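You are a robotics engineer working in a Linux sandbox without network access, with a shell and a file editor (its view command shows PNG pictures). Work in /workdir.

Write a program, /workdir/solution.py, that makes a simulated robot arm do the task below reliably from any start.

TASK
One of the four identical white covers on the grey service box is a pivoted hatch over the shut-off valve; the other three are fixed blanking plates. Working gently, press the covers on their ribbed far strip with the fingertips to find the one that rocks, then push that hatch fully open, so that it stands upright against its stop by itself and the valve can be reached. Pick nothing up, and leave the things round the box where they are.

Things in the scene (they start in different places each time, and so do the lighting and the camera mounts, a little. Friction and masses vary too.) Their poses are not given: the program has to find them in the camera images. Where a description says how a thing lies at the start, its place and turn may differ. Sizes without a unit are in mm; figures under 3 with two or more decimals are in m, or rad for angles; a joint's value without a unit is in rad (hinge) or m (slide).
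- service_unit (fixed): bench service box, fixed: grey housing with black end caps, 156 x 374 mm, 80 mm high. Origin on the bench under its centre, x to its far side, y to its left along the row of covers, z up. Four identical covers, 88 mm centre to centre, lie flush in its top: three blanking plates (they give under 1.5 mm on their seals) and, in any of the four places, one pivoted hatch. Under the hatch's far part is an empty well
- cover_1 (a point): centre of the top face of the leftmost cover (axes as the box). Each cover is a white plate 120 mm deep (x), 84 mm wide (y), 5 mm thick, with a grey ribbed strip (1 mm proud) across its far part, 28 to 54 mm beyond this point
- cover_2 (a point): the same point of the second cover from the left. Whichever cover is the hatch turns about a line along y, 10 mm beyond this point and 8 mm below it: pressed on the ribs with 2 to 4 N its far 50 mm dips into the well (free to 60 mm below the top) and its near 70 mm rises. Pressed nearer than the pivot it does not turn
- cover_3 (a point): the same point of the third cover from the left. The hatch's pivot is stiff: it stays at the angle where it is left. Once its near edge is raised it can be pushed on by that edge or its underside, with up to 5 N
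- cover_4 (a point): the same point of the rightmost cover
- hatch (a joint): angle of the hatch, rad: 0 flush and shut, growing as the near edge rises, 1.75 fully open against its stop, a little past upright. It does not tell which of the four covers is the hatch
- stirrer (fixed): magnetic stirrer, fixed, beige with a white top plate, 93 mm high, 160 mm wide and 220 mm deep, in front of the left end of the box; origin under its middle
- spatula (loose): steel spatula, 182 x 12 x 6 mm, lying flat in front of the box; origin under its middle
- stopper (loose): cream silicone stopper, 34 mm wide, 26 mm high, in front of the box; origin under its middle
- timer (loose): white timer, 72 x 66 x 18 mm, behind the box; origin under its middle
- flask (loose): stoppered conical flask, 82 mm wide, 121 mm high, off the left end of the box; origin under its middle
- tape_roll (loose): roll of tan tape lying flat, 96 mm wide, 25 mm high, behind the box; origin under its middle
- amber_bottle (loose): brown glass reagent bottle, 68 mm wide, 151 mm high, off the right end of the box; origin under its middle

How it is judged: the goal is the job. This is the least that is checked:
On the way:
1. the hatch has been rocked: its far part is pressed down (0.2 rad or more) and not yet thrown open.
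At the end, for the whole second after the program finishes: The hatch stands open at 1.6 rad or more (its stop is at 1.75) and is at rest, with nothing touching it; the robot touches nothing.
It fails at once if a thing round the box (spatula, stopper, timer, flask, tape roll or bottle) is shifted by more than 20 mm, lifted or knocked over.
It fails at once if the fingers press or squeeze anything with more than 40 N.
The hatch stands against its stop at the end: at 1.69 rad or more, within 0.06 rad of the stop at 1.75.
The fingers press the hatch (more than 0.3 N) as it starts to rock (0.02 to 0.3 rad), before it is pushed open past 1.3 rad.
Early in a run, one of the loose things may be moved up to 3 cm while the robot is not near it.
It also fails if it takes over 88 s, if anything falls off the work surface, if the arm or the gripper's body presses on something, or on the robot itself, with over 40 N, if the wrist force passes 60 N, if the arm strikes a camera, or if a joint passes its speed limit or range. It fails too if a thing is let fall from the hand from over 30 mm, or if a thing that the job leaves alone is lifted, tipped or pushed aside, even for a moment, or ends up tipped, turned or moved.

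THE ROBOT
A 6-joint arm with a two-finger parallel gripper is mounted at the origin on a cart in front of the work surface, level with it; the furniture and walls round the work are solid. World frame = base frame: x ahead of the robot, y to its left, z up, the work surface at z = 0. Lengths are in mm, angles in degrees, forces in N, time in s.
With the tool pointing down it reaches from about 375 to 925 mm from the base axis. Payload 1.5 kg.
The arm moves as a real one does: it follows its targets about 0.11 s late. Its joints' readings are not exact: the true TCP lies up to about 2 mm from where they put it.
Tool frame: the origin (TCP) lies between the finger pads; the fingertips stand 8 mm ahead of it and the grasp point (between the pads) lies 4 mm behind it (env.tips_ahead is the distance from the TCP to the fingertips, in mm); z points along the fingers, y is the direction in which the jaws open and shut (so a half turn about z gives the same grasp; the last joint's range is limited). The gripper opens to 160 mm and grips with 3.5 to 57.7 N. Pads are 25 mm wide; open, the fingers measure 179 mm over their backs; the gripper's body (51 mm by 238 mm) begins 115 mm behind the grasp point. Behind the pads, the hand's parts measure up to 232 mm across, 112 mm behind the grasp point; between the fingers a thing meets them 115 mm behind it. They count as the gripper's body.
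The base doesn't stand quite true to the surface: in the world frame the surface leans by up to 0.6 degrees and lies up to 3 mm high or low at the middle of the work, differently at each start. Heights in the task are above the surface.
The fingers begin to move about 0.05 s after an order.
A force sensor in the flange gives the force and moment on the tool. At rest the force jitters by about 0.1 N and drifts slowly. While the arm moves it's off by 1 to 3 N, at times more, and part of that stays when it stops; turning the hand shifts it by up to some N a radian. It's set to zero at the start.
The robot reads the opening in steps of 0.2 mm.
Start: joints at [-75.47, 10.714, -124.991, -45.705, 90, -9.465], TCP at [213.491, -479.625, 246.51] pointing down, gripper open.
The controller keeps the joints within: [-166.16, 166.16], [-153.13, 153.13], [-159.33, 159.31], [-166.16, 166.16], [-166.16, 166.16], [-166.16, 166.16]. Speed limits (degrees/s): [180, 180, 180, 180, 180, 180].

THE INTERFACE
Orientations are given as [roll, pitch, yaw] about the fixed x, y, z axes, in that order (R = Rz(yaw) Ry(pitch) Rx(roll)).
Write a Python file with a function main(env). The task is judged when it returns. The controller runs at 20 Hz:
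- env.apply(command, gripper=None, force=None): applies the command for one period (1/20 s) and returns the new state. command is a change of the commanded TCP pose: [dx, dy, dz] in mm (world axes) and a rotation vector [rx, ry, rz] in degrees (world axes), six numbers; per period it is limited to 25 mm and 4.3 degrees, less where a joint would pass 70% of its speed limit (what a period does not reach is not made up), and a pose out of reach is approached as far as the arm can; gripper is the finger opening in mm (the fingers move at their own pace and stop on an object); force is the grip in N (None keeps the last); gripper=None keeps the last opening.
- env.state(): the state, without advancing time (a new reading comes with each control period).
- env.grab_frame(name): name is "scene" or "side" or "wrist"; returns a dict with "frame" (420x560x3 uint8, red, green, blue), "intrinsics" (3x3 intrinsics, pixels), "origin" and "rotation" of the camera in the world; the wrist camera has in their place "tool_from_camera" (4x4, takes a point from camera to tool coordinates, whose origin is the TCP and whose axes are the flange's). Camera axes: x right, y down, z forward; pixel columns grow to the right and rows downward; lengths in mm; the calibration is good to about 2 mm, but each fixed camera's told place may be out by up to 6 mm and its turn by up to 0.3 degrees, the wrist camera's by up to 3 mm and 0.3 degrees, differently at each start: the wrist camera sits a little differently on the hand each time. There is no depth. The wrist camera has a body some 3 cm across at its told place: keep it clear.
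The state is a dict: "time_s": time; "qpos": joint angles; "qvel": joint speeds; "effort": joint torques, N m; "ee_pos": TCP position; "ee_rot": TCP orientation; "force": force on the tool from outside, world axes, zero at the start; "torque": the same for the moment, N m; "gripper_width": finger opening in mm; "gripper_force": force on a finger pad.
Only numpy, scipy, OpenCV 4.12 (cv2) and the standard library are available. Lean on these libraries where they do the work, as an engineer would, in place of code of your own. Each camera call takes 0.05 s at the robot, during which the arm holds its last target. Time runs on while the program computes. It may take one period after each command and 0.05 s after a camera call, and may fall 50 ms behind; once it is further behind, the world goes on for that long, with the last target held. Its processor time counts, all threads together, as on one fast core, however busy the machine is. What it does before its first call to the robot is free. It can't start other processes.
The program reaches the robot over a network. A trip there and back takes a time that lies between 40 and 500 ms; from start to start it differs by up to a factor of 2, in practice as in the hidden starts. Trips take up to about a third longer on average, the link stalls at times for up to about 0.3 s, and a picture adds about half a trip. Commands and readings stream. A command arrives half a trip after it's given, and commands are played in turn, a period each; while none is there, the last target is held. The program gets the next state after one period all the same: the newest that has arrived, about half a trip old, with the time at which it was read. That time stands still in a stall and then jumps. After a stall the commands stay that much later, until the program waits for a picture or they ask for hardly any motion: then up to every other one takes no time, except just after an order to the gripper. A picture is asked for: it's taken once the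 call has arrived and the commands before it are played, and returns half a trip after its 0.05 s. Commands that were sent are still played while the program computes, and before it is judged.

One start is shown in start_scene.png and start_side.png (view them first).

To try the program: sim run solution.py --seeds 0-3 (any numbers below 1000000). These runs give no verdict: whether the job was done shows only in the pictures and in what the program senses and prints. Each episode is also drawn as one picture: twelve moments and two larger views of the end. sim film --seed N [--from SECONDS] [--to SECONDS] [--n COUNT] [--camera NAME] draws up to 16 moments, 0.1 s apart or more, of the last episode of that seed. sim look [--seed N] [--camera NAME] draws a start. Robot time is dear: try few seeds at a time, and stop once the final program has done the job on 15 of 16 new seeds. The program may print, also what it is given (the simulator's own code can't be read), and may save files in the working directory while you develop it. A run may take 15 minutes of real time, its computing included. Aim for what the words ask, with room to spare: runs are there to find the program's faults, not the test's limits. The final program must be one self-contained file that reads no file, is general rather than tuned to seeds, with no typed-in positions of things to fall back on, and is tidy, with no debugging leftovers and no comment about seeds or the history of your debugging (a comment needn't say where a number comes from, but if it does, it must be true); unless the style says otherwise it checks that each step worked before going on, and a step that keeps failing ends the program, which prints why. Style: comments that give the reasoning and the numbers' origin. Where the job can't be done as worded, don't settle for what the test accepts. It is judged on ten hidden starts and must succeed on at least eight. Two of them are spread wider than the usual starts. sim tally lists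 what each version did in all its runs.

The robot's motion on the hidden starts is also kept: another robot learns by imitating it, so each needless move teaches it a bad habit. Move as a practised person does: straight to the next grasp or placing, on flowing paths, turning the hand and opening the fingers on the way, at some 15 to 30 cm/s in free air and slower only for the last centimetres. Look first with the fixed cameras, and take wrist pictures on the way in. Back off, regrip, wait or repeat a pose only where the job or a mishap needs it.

View /workdir/start_scene.png

View /workdir/start_side.png

```bash
cd /workdir; ls -la; sim --help; sim run --help; sim look --help; sim film --help; python3 -V; nproc
```

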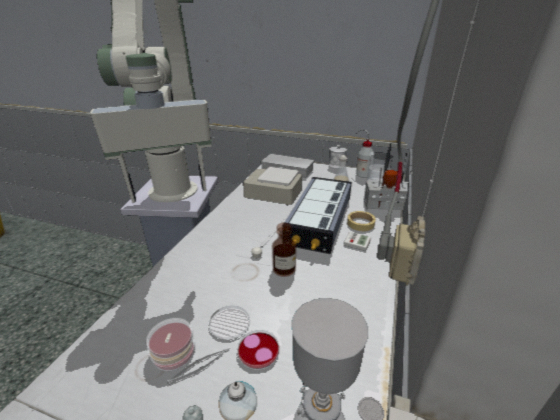

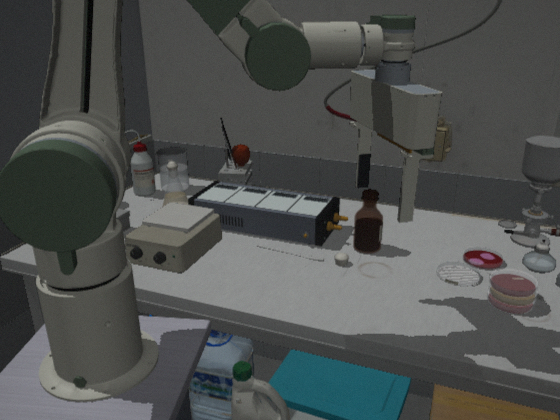

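```text
total 728
drwxr-xr-x  3 agent agent   4096 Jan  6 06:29 .
drwxr-xr-x 23 root  root    4096 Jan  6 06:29 ..
drwxr-xr-x  2 agent agent   4096 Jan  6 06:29 pics
-rw-r--r--  1 agent agent 361215 Jan  1  1970 start_scene.png
-rw-r--r--  1 agent agent 366715 Jan  1  1970 start_side.png
usage: sim [-h] {run,look,film,tally} ...

positional arguments:
  {run,look,film,tally}

options:
  -h, --help            show this help message and exit
usage: sim run [-h] [--seeds SEEDS] [--film] program

positional arguments:
  program

options:
  -h, --help     show this help message and exit
  --seeds SEEDS
  --film
usage: sim look [-h] [--seed SEED] [--camera CAMERA]

options:
  -h, --help       show this help message and exit
  --seed SEED
  --camera CAMERA
usage: sim film [-h] [--seed SEED] [--from START] [--to STOP] [--n N]
                [--camera CAMERA]

options:
  -h, --help       show this help message and exit
  --seed SEED
  --from START
  --to STOP
  --n N
  --camera CAMERA
Python 3.13.15
4
```

```bash
cd /workdir; mkdir -p dev; cat > dev/grab.py <<'E'
import pickle, numpy as np, time
def main(env):
    d={n:env.grab_frame(n) for n in ("scene","side","wrist")}
    d['state']=env.state()
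    print(d['state'], env.tips_ahead)
    for n in ("scene","side","wrist"): print(n,{k:np.round(v,3).tolist() for k,v in d[n].items() if k!='frame'})
    pickle.dump(d,open('/workdir/dev/g_%d.pkl'%(time.time()*1000),'wb'))
E
sim run dev/grab.py --seeds 0-1; ls dev pics; for s in 2 3 4 5 6 7; do sim look --seed $s; done; ls . pics
```

```text
seed 0: ran (2.33 s)
  peaks (forces smoothed over 0.04 s; joint_speed as a share of its limit): {'wrist_N': 0.03, 'joint_speed': 0.0}
  printed:
    {'time_s': 0.9333, 'qpos': array([ -75.46835555,   11.02561367, -124.99105643,  -45.37267459,
             90.00542696,   -9.46497694]), 'qvel': array([-0.04580617, -0.03738116,  0.03496269, -0.06797617, -0.05286326,
           -0.0029409 ]), 'effort': array([-2.26311628e-01, -3.15963667e+01,  2.16054517e+01, -4.93583398e+00,
            8.06587982e-03, -6.40206506e-02]), 'ee_pos': array([ 213.00758296, -477.604574  ,  242.51129545]), 'ee_rot': array([-179.88874096,    0.63433555,  -66.00279322]), 'force': array([-0.05378311,  0.02914429, -0.27332385]), 'torque': array([-0.00569826,  0.00022317,  0.00502308]), 'gripper_force': 0.0, 'gripper_width': 159.98399999999998} 8.0
    scene {'intrinsics': [[327.089, 0.0, 282.888], [0.0, 327.089, 213.393], [0.0, 0.0, 1.0]], 'origin': [530.398, -1192.894, 581.081], 'rotation': [-118.306, 1.516, 3.411]}
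    side {'intrinsics': [[544.873, 0.0, 279.731], [0.0, 544.873, 221.111], [0.0, 0.0, 1.0]], 'origin': [-740.272, -393.257, 601.056], 'rotation': [-113.333, 1.451, -84.88]}
    wrist {'intrinsics': [[423.429, 0.0, 274.653], [0.0, 423.429, 211.039], [0.0, 0.0, 1.0]], 'tool_from_camera': [[0.0, -0.966, -0.26, 83.624], [1.0, 0.0, -0.001, 19.786], [0.001, -0.26, 0.966, -190.861], [0.0, 0.0, 0.0, 1.0]]}
seed 1: ran (2.04 s)
  peaks (forces smoothed over 0.04 s; joint_speed as a share of its limit): {'wrist_N': 0.04, 'joint_speed': 0.0}
  printed:
    {'time_s': 0.675, 'qpos': array([ -75.47399091,   10.71417092, -124.99093231,  -45.36925605,
             90.00081048,   -9.46552938]), 'qvel': array([ 0.02451588,  0.02777625, -0.02036436,  0.02779344,  0.0048635 ,
           -0.01369342]), 'effort': array([ 2.14584111e-01, -3.41329996e+01,  2.16357263e+01, -5.02667425e+00,
            3.30620322e-02, -2.02317089e-02]), 'ee_pos': array([ 213.06643029, -478.11977124,  245.30502198]), 'ee_rot': array([-179.94396846,    0.33114118,  -66.00830199]), 'force': array([-0.26424417,  0.0608662 , -0.09646671]), 'torque': array([ 0.01661003, -0.00367736, -0.01092709]), 'gripper_force': 0.0, 'gripper_width': 159.98399999999998} 8.0
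    scene {'intrinsics': [[327.089, 0.0, 282.888], [0.0, 327.089, 213.393], [0.0, 0.0, 1.0]], 'origin': [551.322, -1170.939, 586.07], 'rotation': [-119.115, 0.505, 2.813]}
    side {'intrinsics': [[544.873, 0.0, 279.731], [0.0, 544.873, 221.111], [0.0, 0.0, 1.0]], 'origin': [-717.597, -384.574, 631.987], 'rotation': [-115.549, 0.456, -85.209]}
    wrist {'intrinsics': [[423.429, 0.0, 274.653], [0.0, 423.429, 211.039], [0.0, 0.0, 1.0]], 'tool_from_camera': [[0.0, -0.966, -0.26, 83.624], [1.0, 0.0, -0.001, 19.786], [0.001, -0.26, 0.966, -190.857], [0.0, 0.0, 0.0, 1.0]]}
2 run
dev:
g_1799217018381.pkl
g_1799217018497.pkl
grab.py

pics:
picture: /workdir/pics/look_1.png
picture: /workdir/pics/look_2.png
picture: /workdir/pics/look_3.png
picture: /workdir/pics/look_4.png
picture: /workdir/pics/look_5.png
picture: /workdir/pics/look_6.png
.:
dev
pics
start_scene.png
start_side.png

pics:
look_1.png
look_2.png
look_3.png
look_4.png
look_5.png
look_6.png
```

```bash
cd /workdir; python3 -c "
import cv2,numpy as np,pickle,glob
ims=[cv2.imread(f'pics/look_{i}.png') for i in range(1,7)]
print([i.shape for i in ims])
cv2.imwrite('dev/m.png',np.vstack([np.hstack(ims[i:i+2]) for i in (0,2,4)]))
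r=[]
for f in sorted(glob.glob('dev/g_*.pkl')):
    d=pickle.load(open(f,'rb')); r.append(np.hstack([d[n]['frame'][...,::-1] for n in ('scene','side','wrist')]))
cv2.imwrite('dev/m2.png',np.vstack(r))
"
```

View /workdir/dev/m.png

View /workdir/dev/m2.png

```text
[(420, 560, 3), (420, 560, 3), (420, 560, 3), (420, 560, 3), (420, 560, 3), (420, 560, 3)]
```

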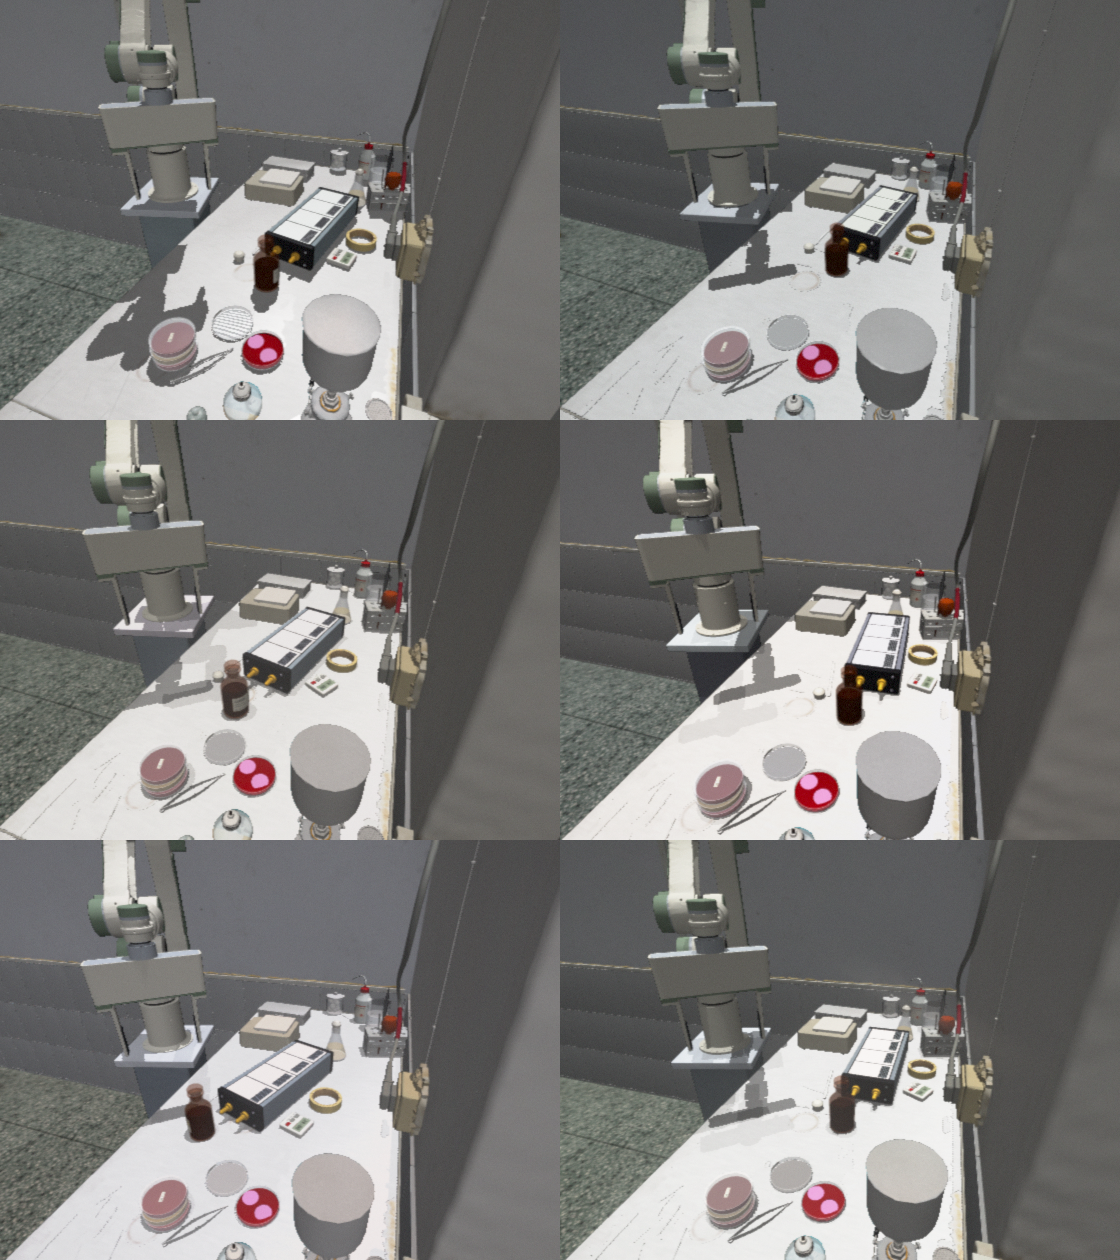

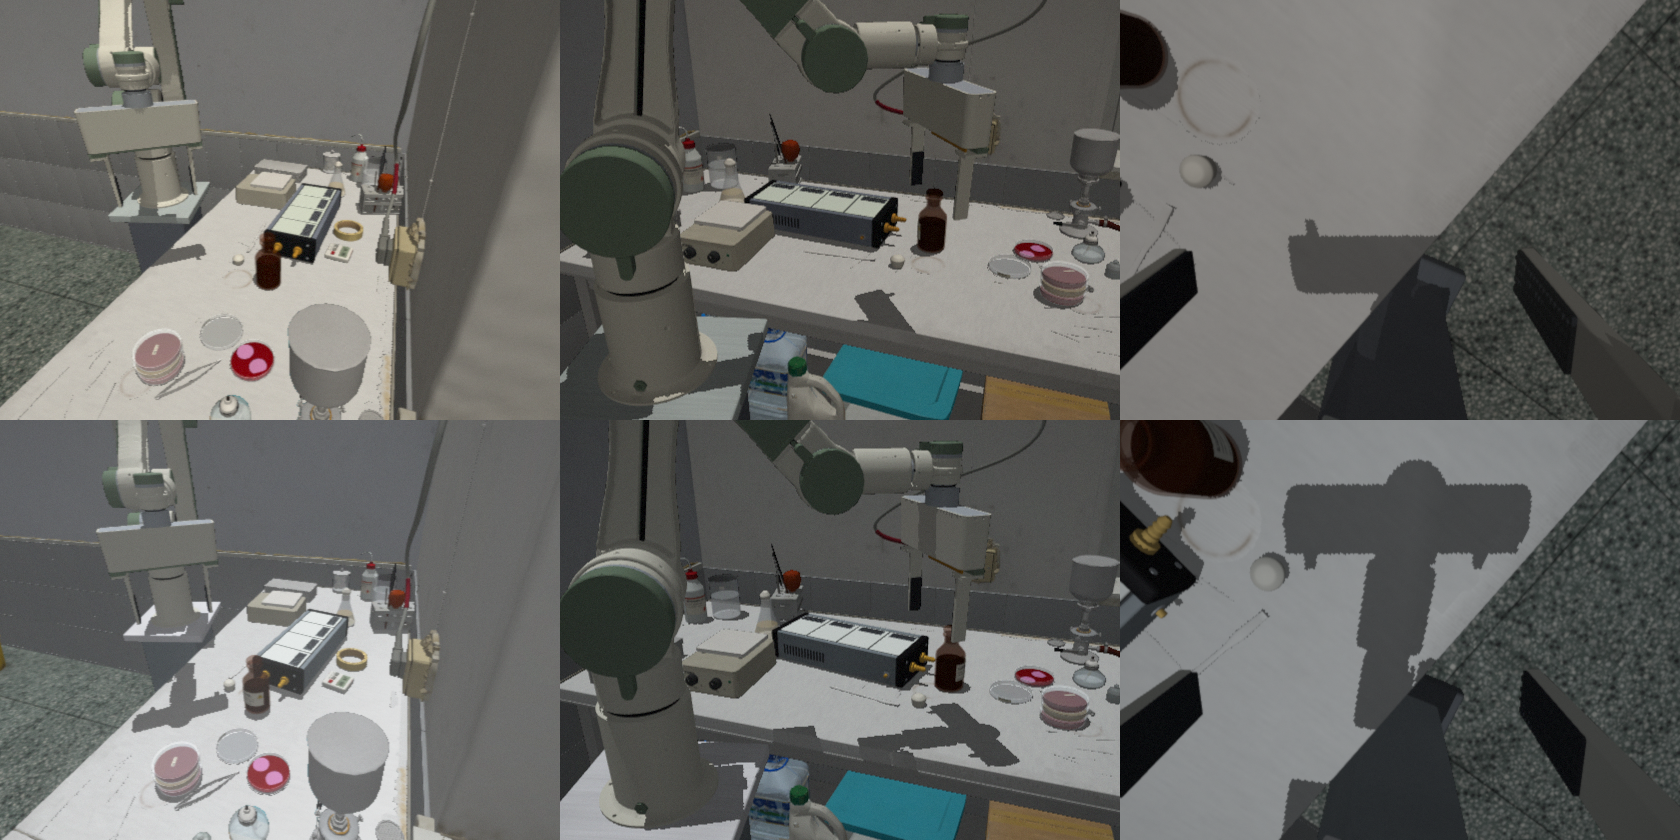

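```bash
cd /workdir; sim run dev/grab.py --seeds 2-7 >/dev/null; cat > dev/rect.py <<'E'
import cv2,numpy as np,pickle,glob
from scipy.spatial.transform import Rotation as Ro
def rect(c,z=80):
    R=Ro.from_euler('xyz',c['rotation'],degrees=True).as_matrix();o=np.array(c['origin']);K=np.array(c['intrinsics'])
    # px (u,v)-> x=900-v*1.5, y=400-u*1.5
    A=np.array([[0,-1.5,900],[-1.5,0,350],[0,0,z]],float);A[:,2]-=o
    return cv2.warpPerspective(c['frame'],K@R.T@A,(500,400),flags=cv2.WARP_INVERSE_MAP|cv2.INTER_LINEAR)
r=[]
for f in sorted(glob.glob('dev/g_*.pkl')):
    d=pickle.load(open(f,'rb')); r.append(np.hstack([rect(d[n])[...,::-1] for n in ('scene','side')]))
cv2.imwrite('dev/m.png',np.vstack([np.hstack(r[i:i+2]) for i in range(0,8,2)]))
E
python3 dev/rect.py
```

View /workdir/dev/m.png

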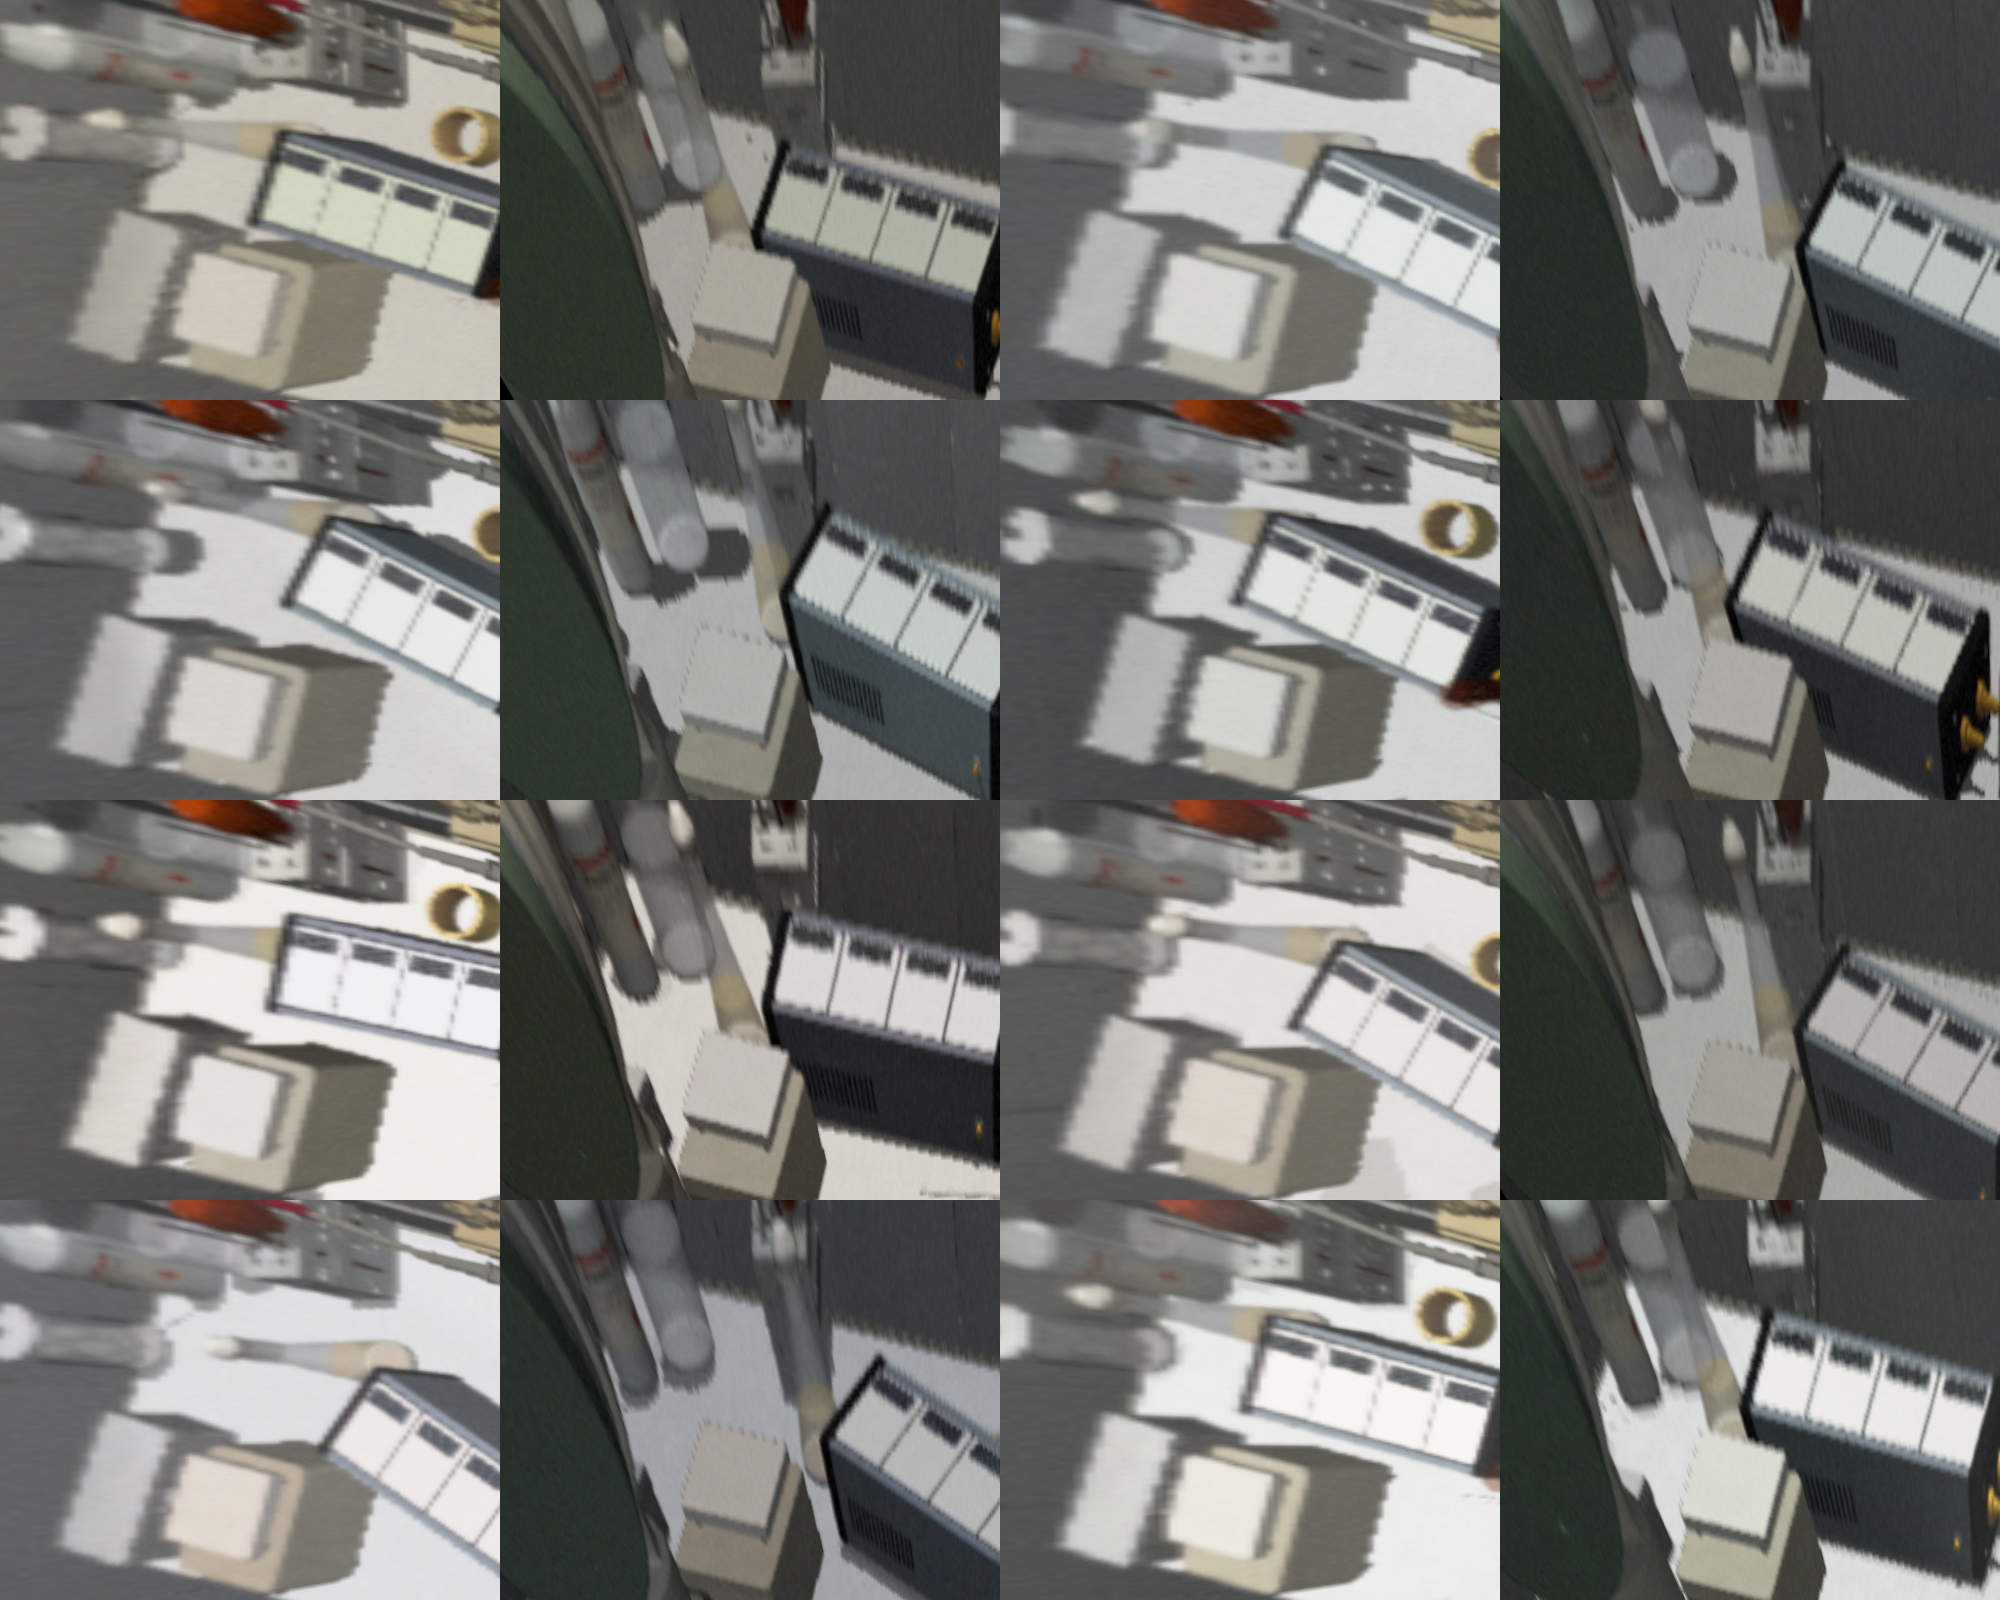

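```bash
cd /workdir; cat > dev/vis.py <<'E'
import cv2,numpy as np
from scipy.spatial.transform import Rotation as Ro
COVER_Y=np.array([132.,44.,-44.,-132.])
def pattern(x,y):
    yy=np.abs(y[...,None]-COVER_Y).min(-1)
    white=(np.abs(x)<60)&(yy<42)&~((x>28)&(x<54)&(yy<34))
    return white.astype(np.float32)
def coarse(frames):
    s=4.;x0,y0=250.,-750.;nx,ny=190,300
    maps=[]
    for c in frames:
        R=Ro.from_euler('xyz',c['rotation'],degrees=True).as_matrix();o=np.array(c['origin']);K=np.array(c['intrinsics'])
        A=np.array([[s/2,0,x0],[0,s/2,y0],[0,0,80]],float);A[:,2]-=o
        g=cv2.cvtColor(c['frame'],cv2.COLOR_RGB2GRAY).astype(np.float32)
        m=cv2.warpPerspective(g,K@R.T@A,(2*nx,2*ny),flags=cv2.WARP_INVERSE_MAP|cv2.INTER_LINEAR)
        maps.append(cv2.resize(m,(nx,ny),interpolation=cv2.INTER_AREA))
    h=52;gx,gy=np.meshgrid(np.arange(-h,h+1)*s,np.arange(-h,h+1)*s)
    best=(-1,)
    for yaw in np.radians(np.arange(-70,50,3)):
        x=gx*np.cos(yaw)+gy*np.sin(yaw);y=-gx*np.sin(yaw)+gy*np.cos(yaw)
        t=cv2.GaussianBlur(pattern(x,y),(0,0),0.8);mask=((abs(x)<76)&(abs(y)<186)).astype(np.float32)
        sc=[np.nan_to_num(cv2.matchTemplate(m,t,cv2.TM_CCOEFF_NORMED,mask=mask),nan=0,posinf=0,neginf=0) for m in maps]
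        _,v,_,l=cv2.minMaxLoc(sum(sc)/len(sc))
        if v>best[0]: best=(v,x0+(l[0]+h+.25)*s,y0+(l[1]+h+.25)*s,yaw,[q[l[1],l[0]] for q in sc])
    return best
if __name__=='__main__':
    import glob,pickle,time
    cv2.setNumThreads(1)
    for f in sorted(glob.glob('dev/g_*.pkl')):
        d=pickle.load(open(f,'rb'));t=time.time();b=coarse([d['scene'],d['side']]);print(np.round(b[:3],2),np.degrees(b[3]),b[4],time.time()-t)
E
python3 dev/vis.py
(sed '/^if __name__/,$d' dev/vis.py; cat <<'E'
import pickle,time
def main(env):
    fr=[env.grab_frame(n) for n in ('scene','side')]
    b=coarse(fr);print(b)
    st=env.state();P=np.array(st['ee_pos']);R=Ro.from_euler('xyz',st['ee_rot'],degrees=True)
    log=[];pics=[]
    S={'P':P,'R':R,'s':st}
    def step(p,r=None,**k):
        r=S['R'] if r is None else r
        S['s']=env.apply(list(p-S['P'])+list((r*S['R'].inv()).as_rotvec(degrees=True)),**k);S['P']=p;S['R']=r
        log.append((p.copy(),S['s']))
    def move(p,T,r=None,**k):
        p0,r0=S['P'],S['R'];r=r0 if r is None else r;n=int(T*20);rv=(r*r0.inv()).as_rotvec()
        for i in range(1,n+1):
            u=i/n;u=u*u*u*(10-15*u+6*u*u);step(p0+(p-p0)*u,Ro.from_rotvec(rv*u)*r0,**k)
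    def pic():
        f=env.grab_frame('wrist');s=env.state();
        for i in range(15):step(S['P'])
        pics.append((f,s,S['s'],S['P']))
    Rb=Ro.from_euler('z',b[3]);W=lambda x,y,z:Rb.apply([x,y,z])+[b[1],b[2],0]
    move(W(42,-132,200),2.5,Ro.from_euler('xyz',[np.pi,0,b[3]]),gripper=0,force=20);pic()
    move(W(42,-132,130),1);pic()
    print(S['P'],S['s'])
    for y in (-132,-44):
        move(W(42,y,100),1)
        for i in range(15):step(S['P'])
        f0=S['s']['force'][2]
        while S['s']['force'][2]-f0<7 and S['P'][2]>74: step(S['P']-[0,0,.1])
        pic()
        move(W(42,y,110),1)
        if pics[-1][3][2]<75:break
    pickle.dump((b,fr,log,pics),open('/workdir/dev/e_%d.pkl'%(time.time()*1000),'wb'))
E
) > dev/exp.py; sim run dev/exp.py --seeds 0-1; ls dev pics
```

```text
[   0.7  571.  -221. ] -16.0 [np.float32(0.6828423), np.float32(0.7186651)] 0.5711560249328613
[   0.64  531.   -273.  ] -25.0 [np.float32(0.8843634), np.float32(0.39154097)] 0.5793869495391846
[   0.81  579.   -269.  ] -28.0 [np.float32(0.8646889), np.float32(0.7560846)] 0.566394567489624
[   0.82  591.   -185.  ] -25.0 [np.float32(0.81155133), np.float32(0.81941074)] 0.5869646072387695
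[   0.85  619.   -241.  ] -13.0 [np.float32(0.8275347), np.float32(0.86893255)] 0.6016280651092529
[   0.78  531.   -281.  ] -28.0 [np.float32(0.76739466), np.float32(0.7884946)] 0.5647671222686768
[   0.76  487.   -321.  ] -34.0 [np.float32(0.82296574), np.float32(0.68930346)] 0.5532395839691162
[   0.87  607.   -209.  ] -16.0 [np.float32(0.8846855), np.float32(0.86531264)] 0.5610566139221191
seed 0: ran (31.83 s, 0.48 s of it while the program computed)
  peaks (forces smoothed over 0.04 s; joint_speed as a share of its limit): {'wrist_N': 15.85, 'joint_speed': 0.12}
  printed:
    (0.6379522085189819, 531.0, -273.0, np.float64(-0.4363323129985824), [np.float32(0.8843634), np.float32(0.39154097)])
    [ 513.27931651 -410.38259488  130.        ] {'time_s': 6.775, 'qpos': array([ -46.33615114,   37.26232346, -108.25421232,  -56.1711211 ,
             90.13015042,  -21.33545074]), 'qvel': array([ 0.01748488,  0.02568728,  0.00318973, -0.00273645, -0.02356391,
            0.01121359]), 'effort': array([ 2.83653821e+00, -5.32092179e+01,  1.53865239e+01, -5.35056188e+00,
            9.34478242e-02, -1.38255872e-02]), 'ee_pos': array([ 513.84566098, -412.47072679,  134.14386244]), 'ee_rot': array([179.8830639 ,  -0.6570745 , -24.99928641]), 'force': array([-4.39994007, -0.30916443, -0.36810175]), 'torque': array([0.02959206, 0.17292629, 0.02923653]), 'gripper_force': 0.0, 'gripper_width': 0.39599999999999996}
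seed 1: ran (36.33 s, 0.5 s of it while the program computed)
  peaks (forces smoothed over 0.04 s; joint_speed as a share of its limit): {'wrist_N': 14.14, 'joint_speed': 0.16}
  printed:
    (0.7007536888122559, 571.0, -221.0, np.float64(-0.2792526803190927), [np.float32(0.6828423), np.float32(0.7186651)])
    [ 574.98886026 -359.46331281  130.        ] {'time_s': 6.4333, 'qpos': array([ -39.43210761,   39.27596532, -104.03203979,  -53.6641054 ,
             90.07980362,  -23.44002197]), 'qvel': array([ 0.00900574, -0.02827566, -0.03373255,  0.00260018, -0.0111964 ,
            0.04902972]), 'effort': array([  3.0526397 , -54.55693138,  16.09336073,  -5.27373999,
            -0.17942687,  -0.07019171]), 'ee_pos': array([ 575.52995066, -361.03248217,  131.39408855]), 'ee_rot': array([179.93156338,  -0.35845843, -15.99162356]), 'force': array([1.33592163, 3.83694136, 0.43231558]), 'torque': array([ 0.03774283, -0.01378489,  0.04892687]), 'gripper_force': 0.0, 'gripper_width': 0.39599999999999996}
seed 0 drawn, picture: /workdir/pics/film_10_0.png
seed 1 drawn, picture: /workdir/pics/film_10_1.png
2 run
dev:
e_1799217145512.pkl
e_1799217154627.pkl
exp.py
g_1799217018381.pkl
g_1799217018497.pkl
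g_1799217058288.pkl
g_1799217058882.pkl
g_1799217059101.pkl
g_1799217059429.pkl
g_1799217061643.pkl
g_1799217062569.pkl
grab.py
m.png
m2.png
rect.py
vis.py

pics:
film_10_0.png
film_10_1.png
look_1.png
look_2.png
look_3.png
look_4.png
look_5.png
look_6.png
```

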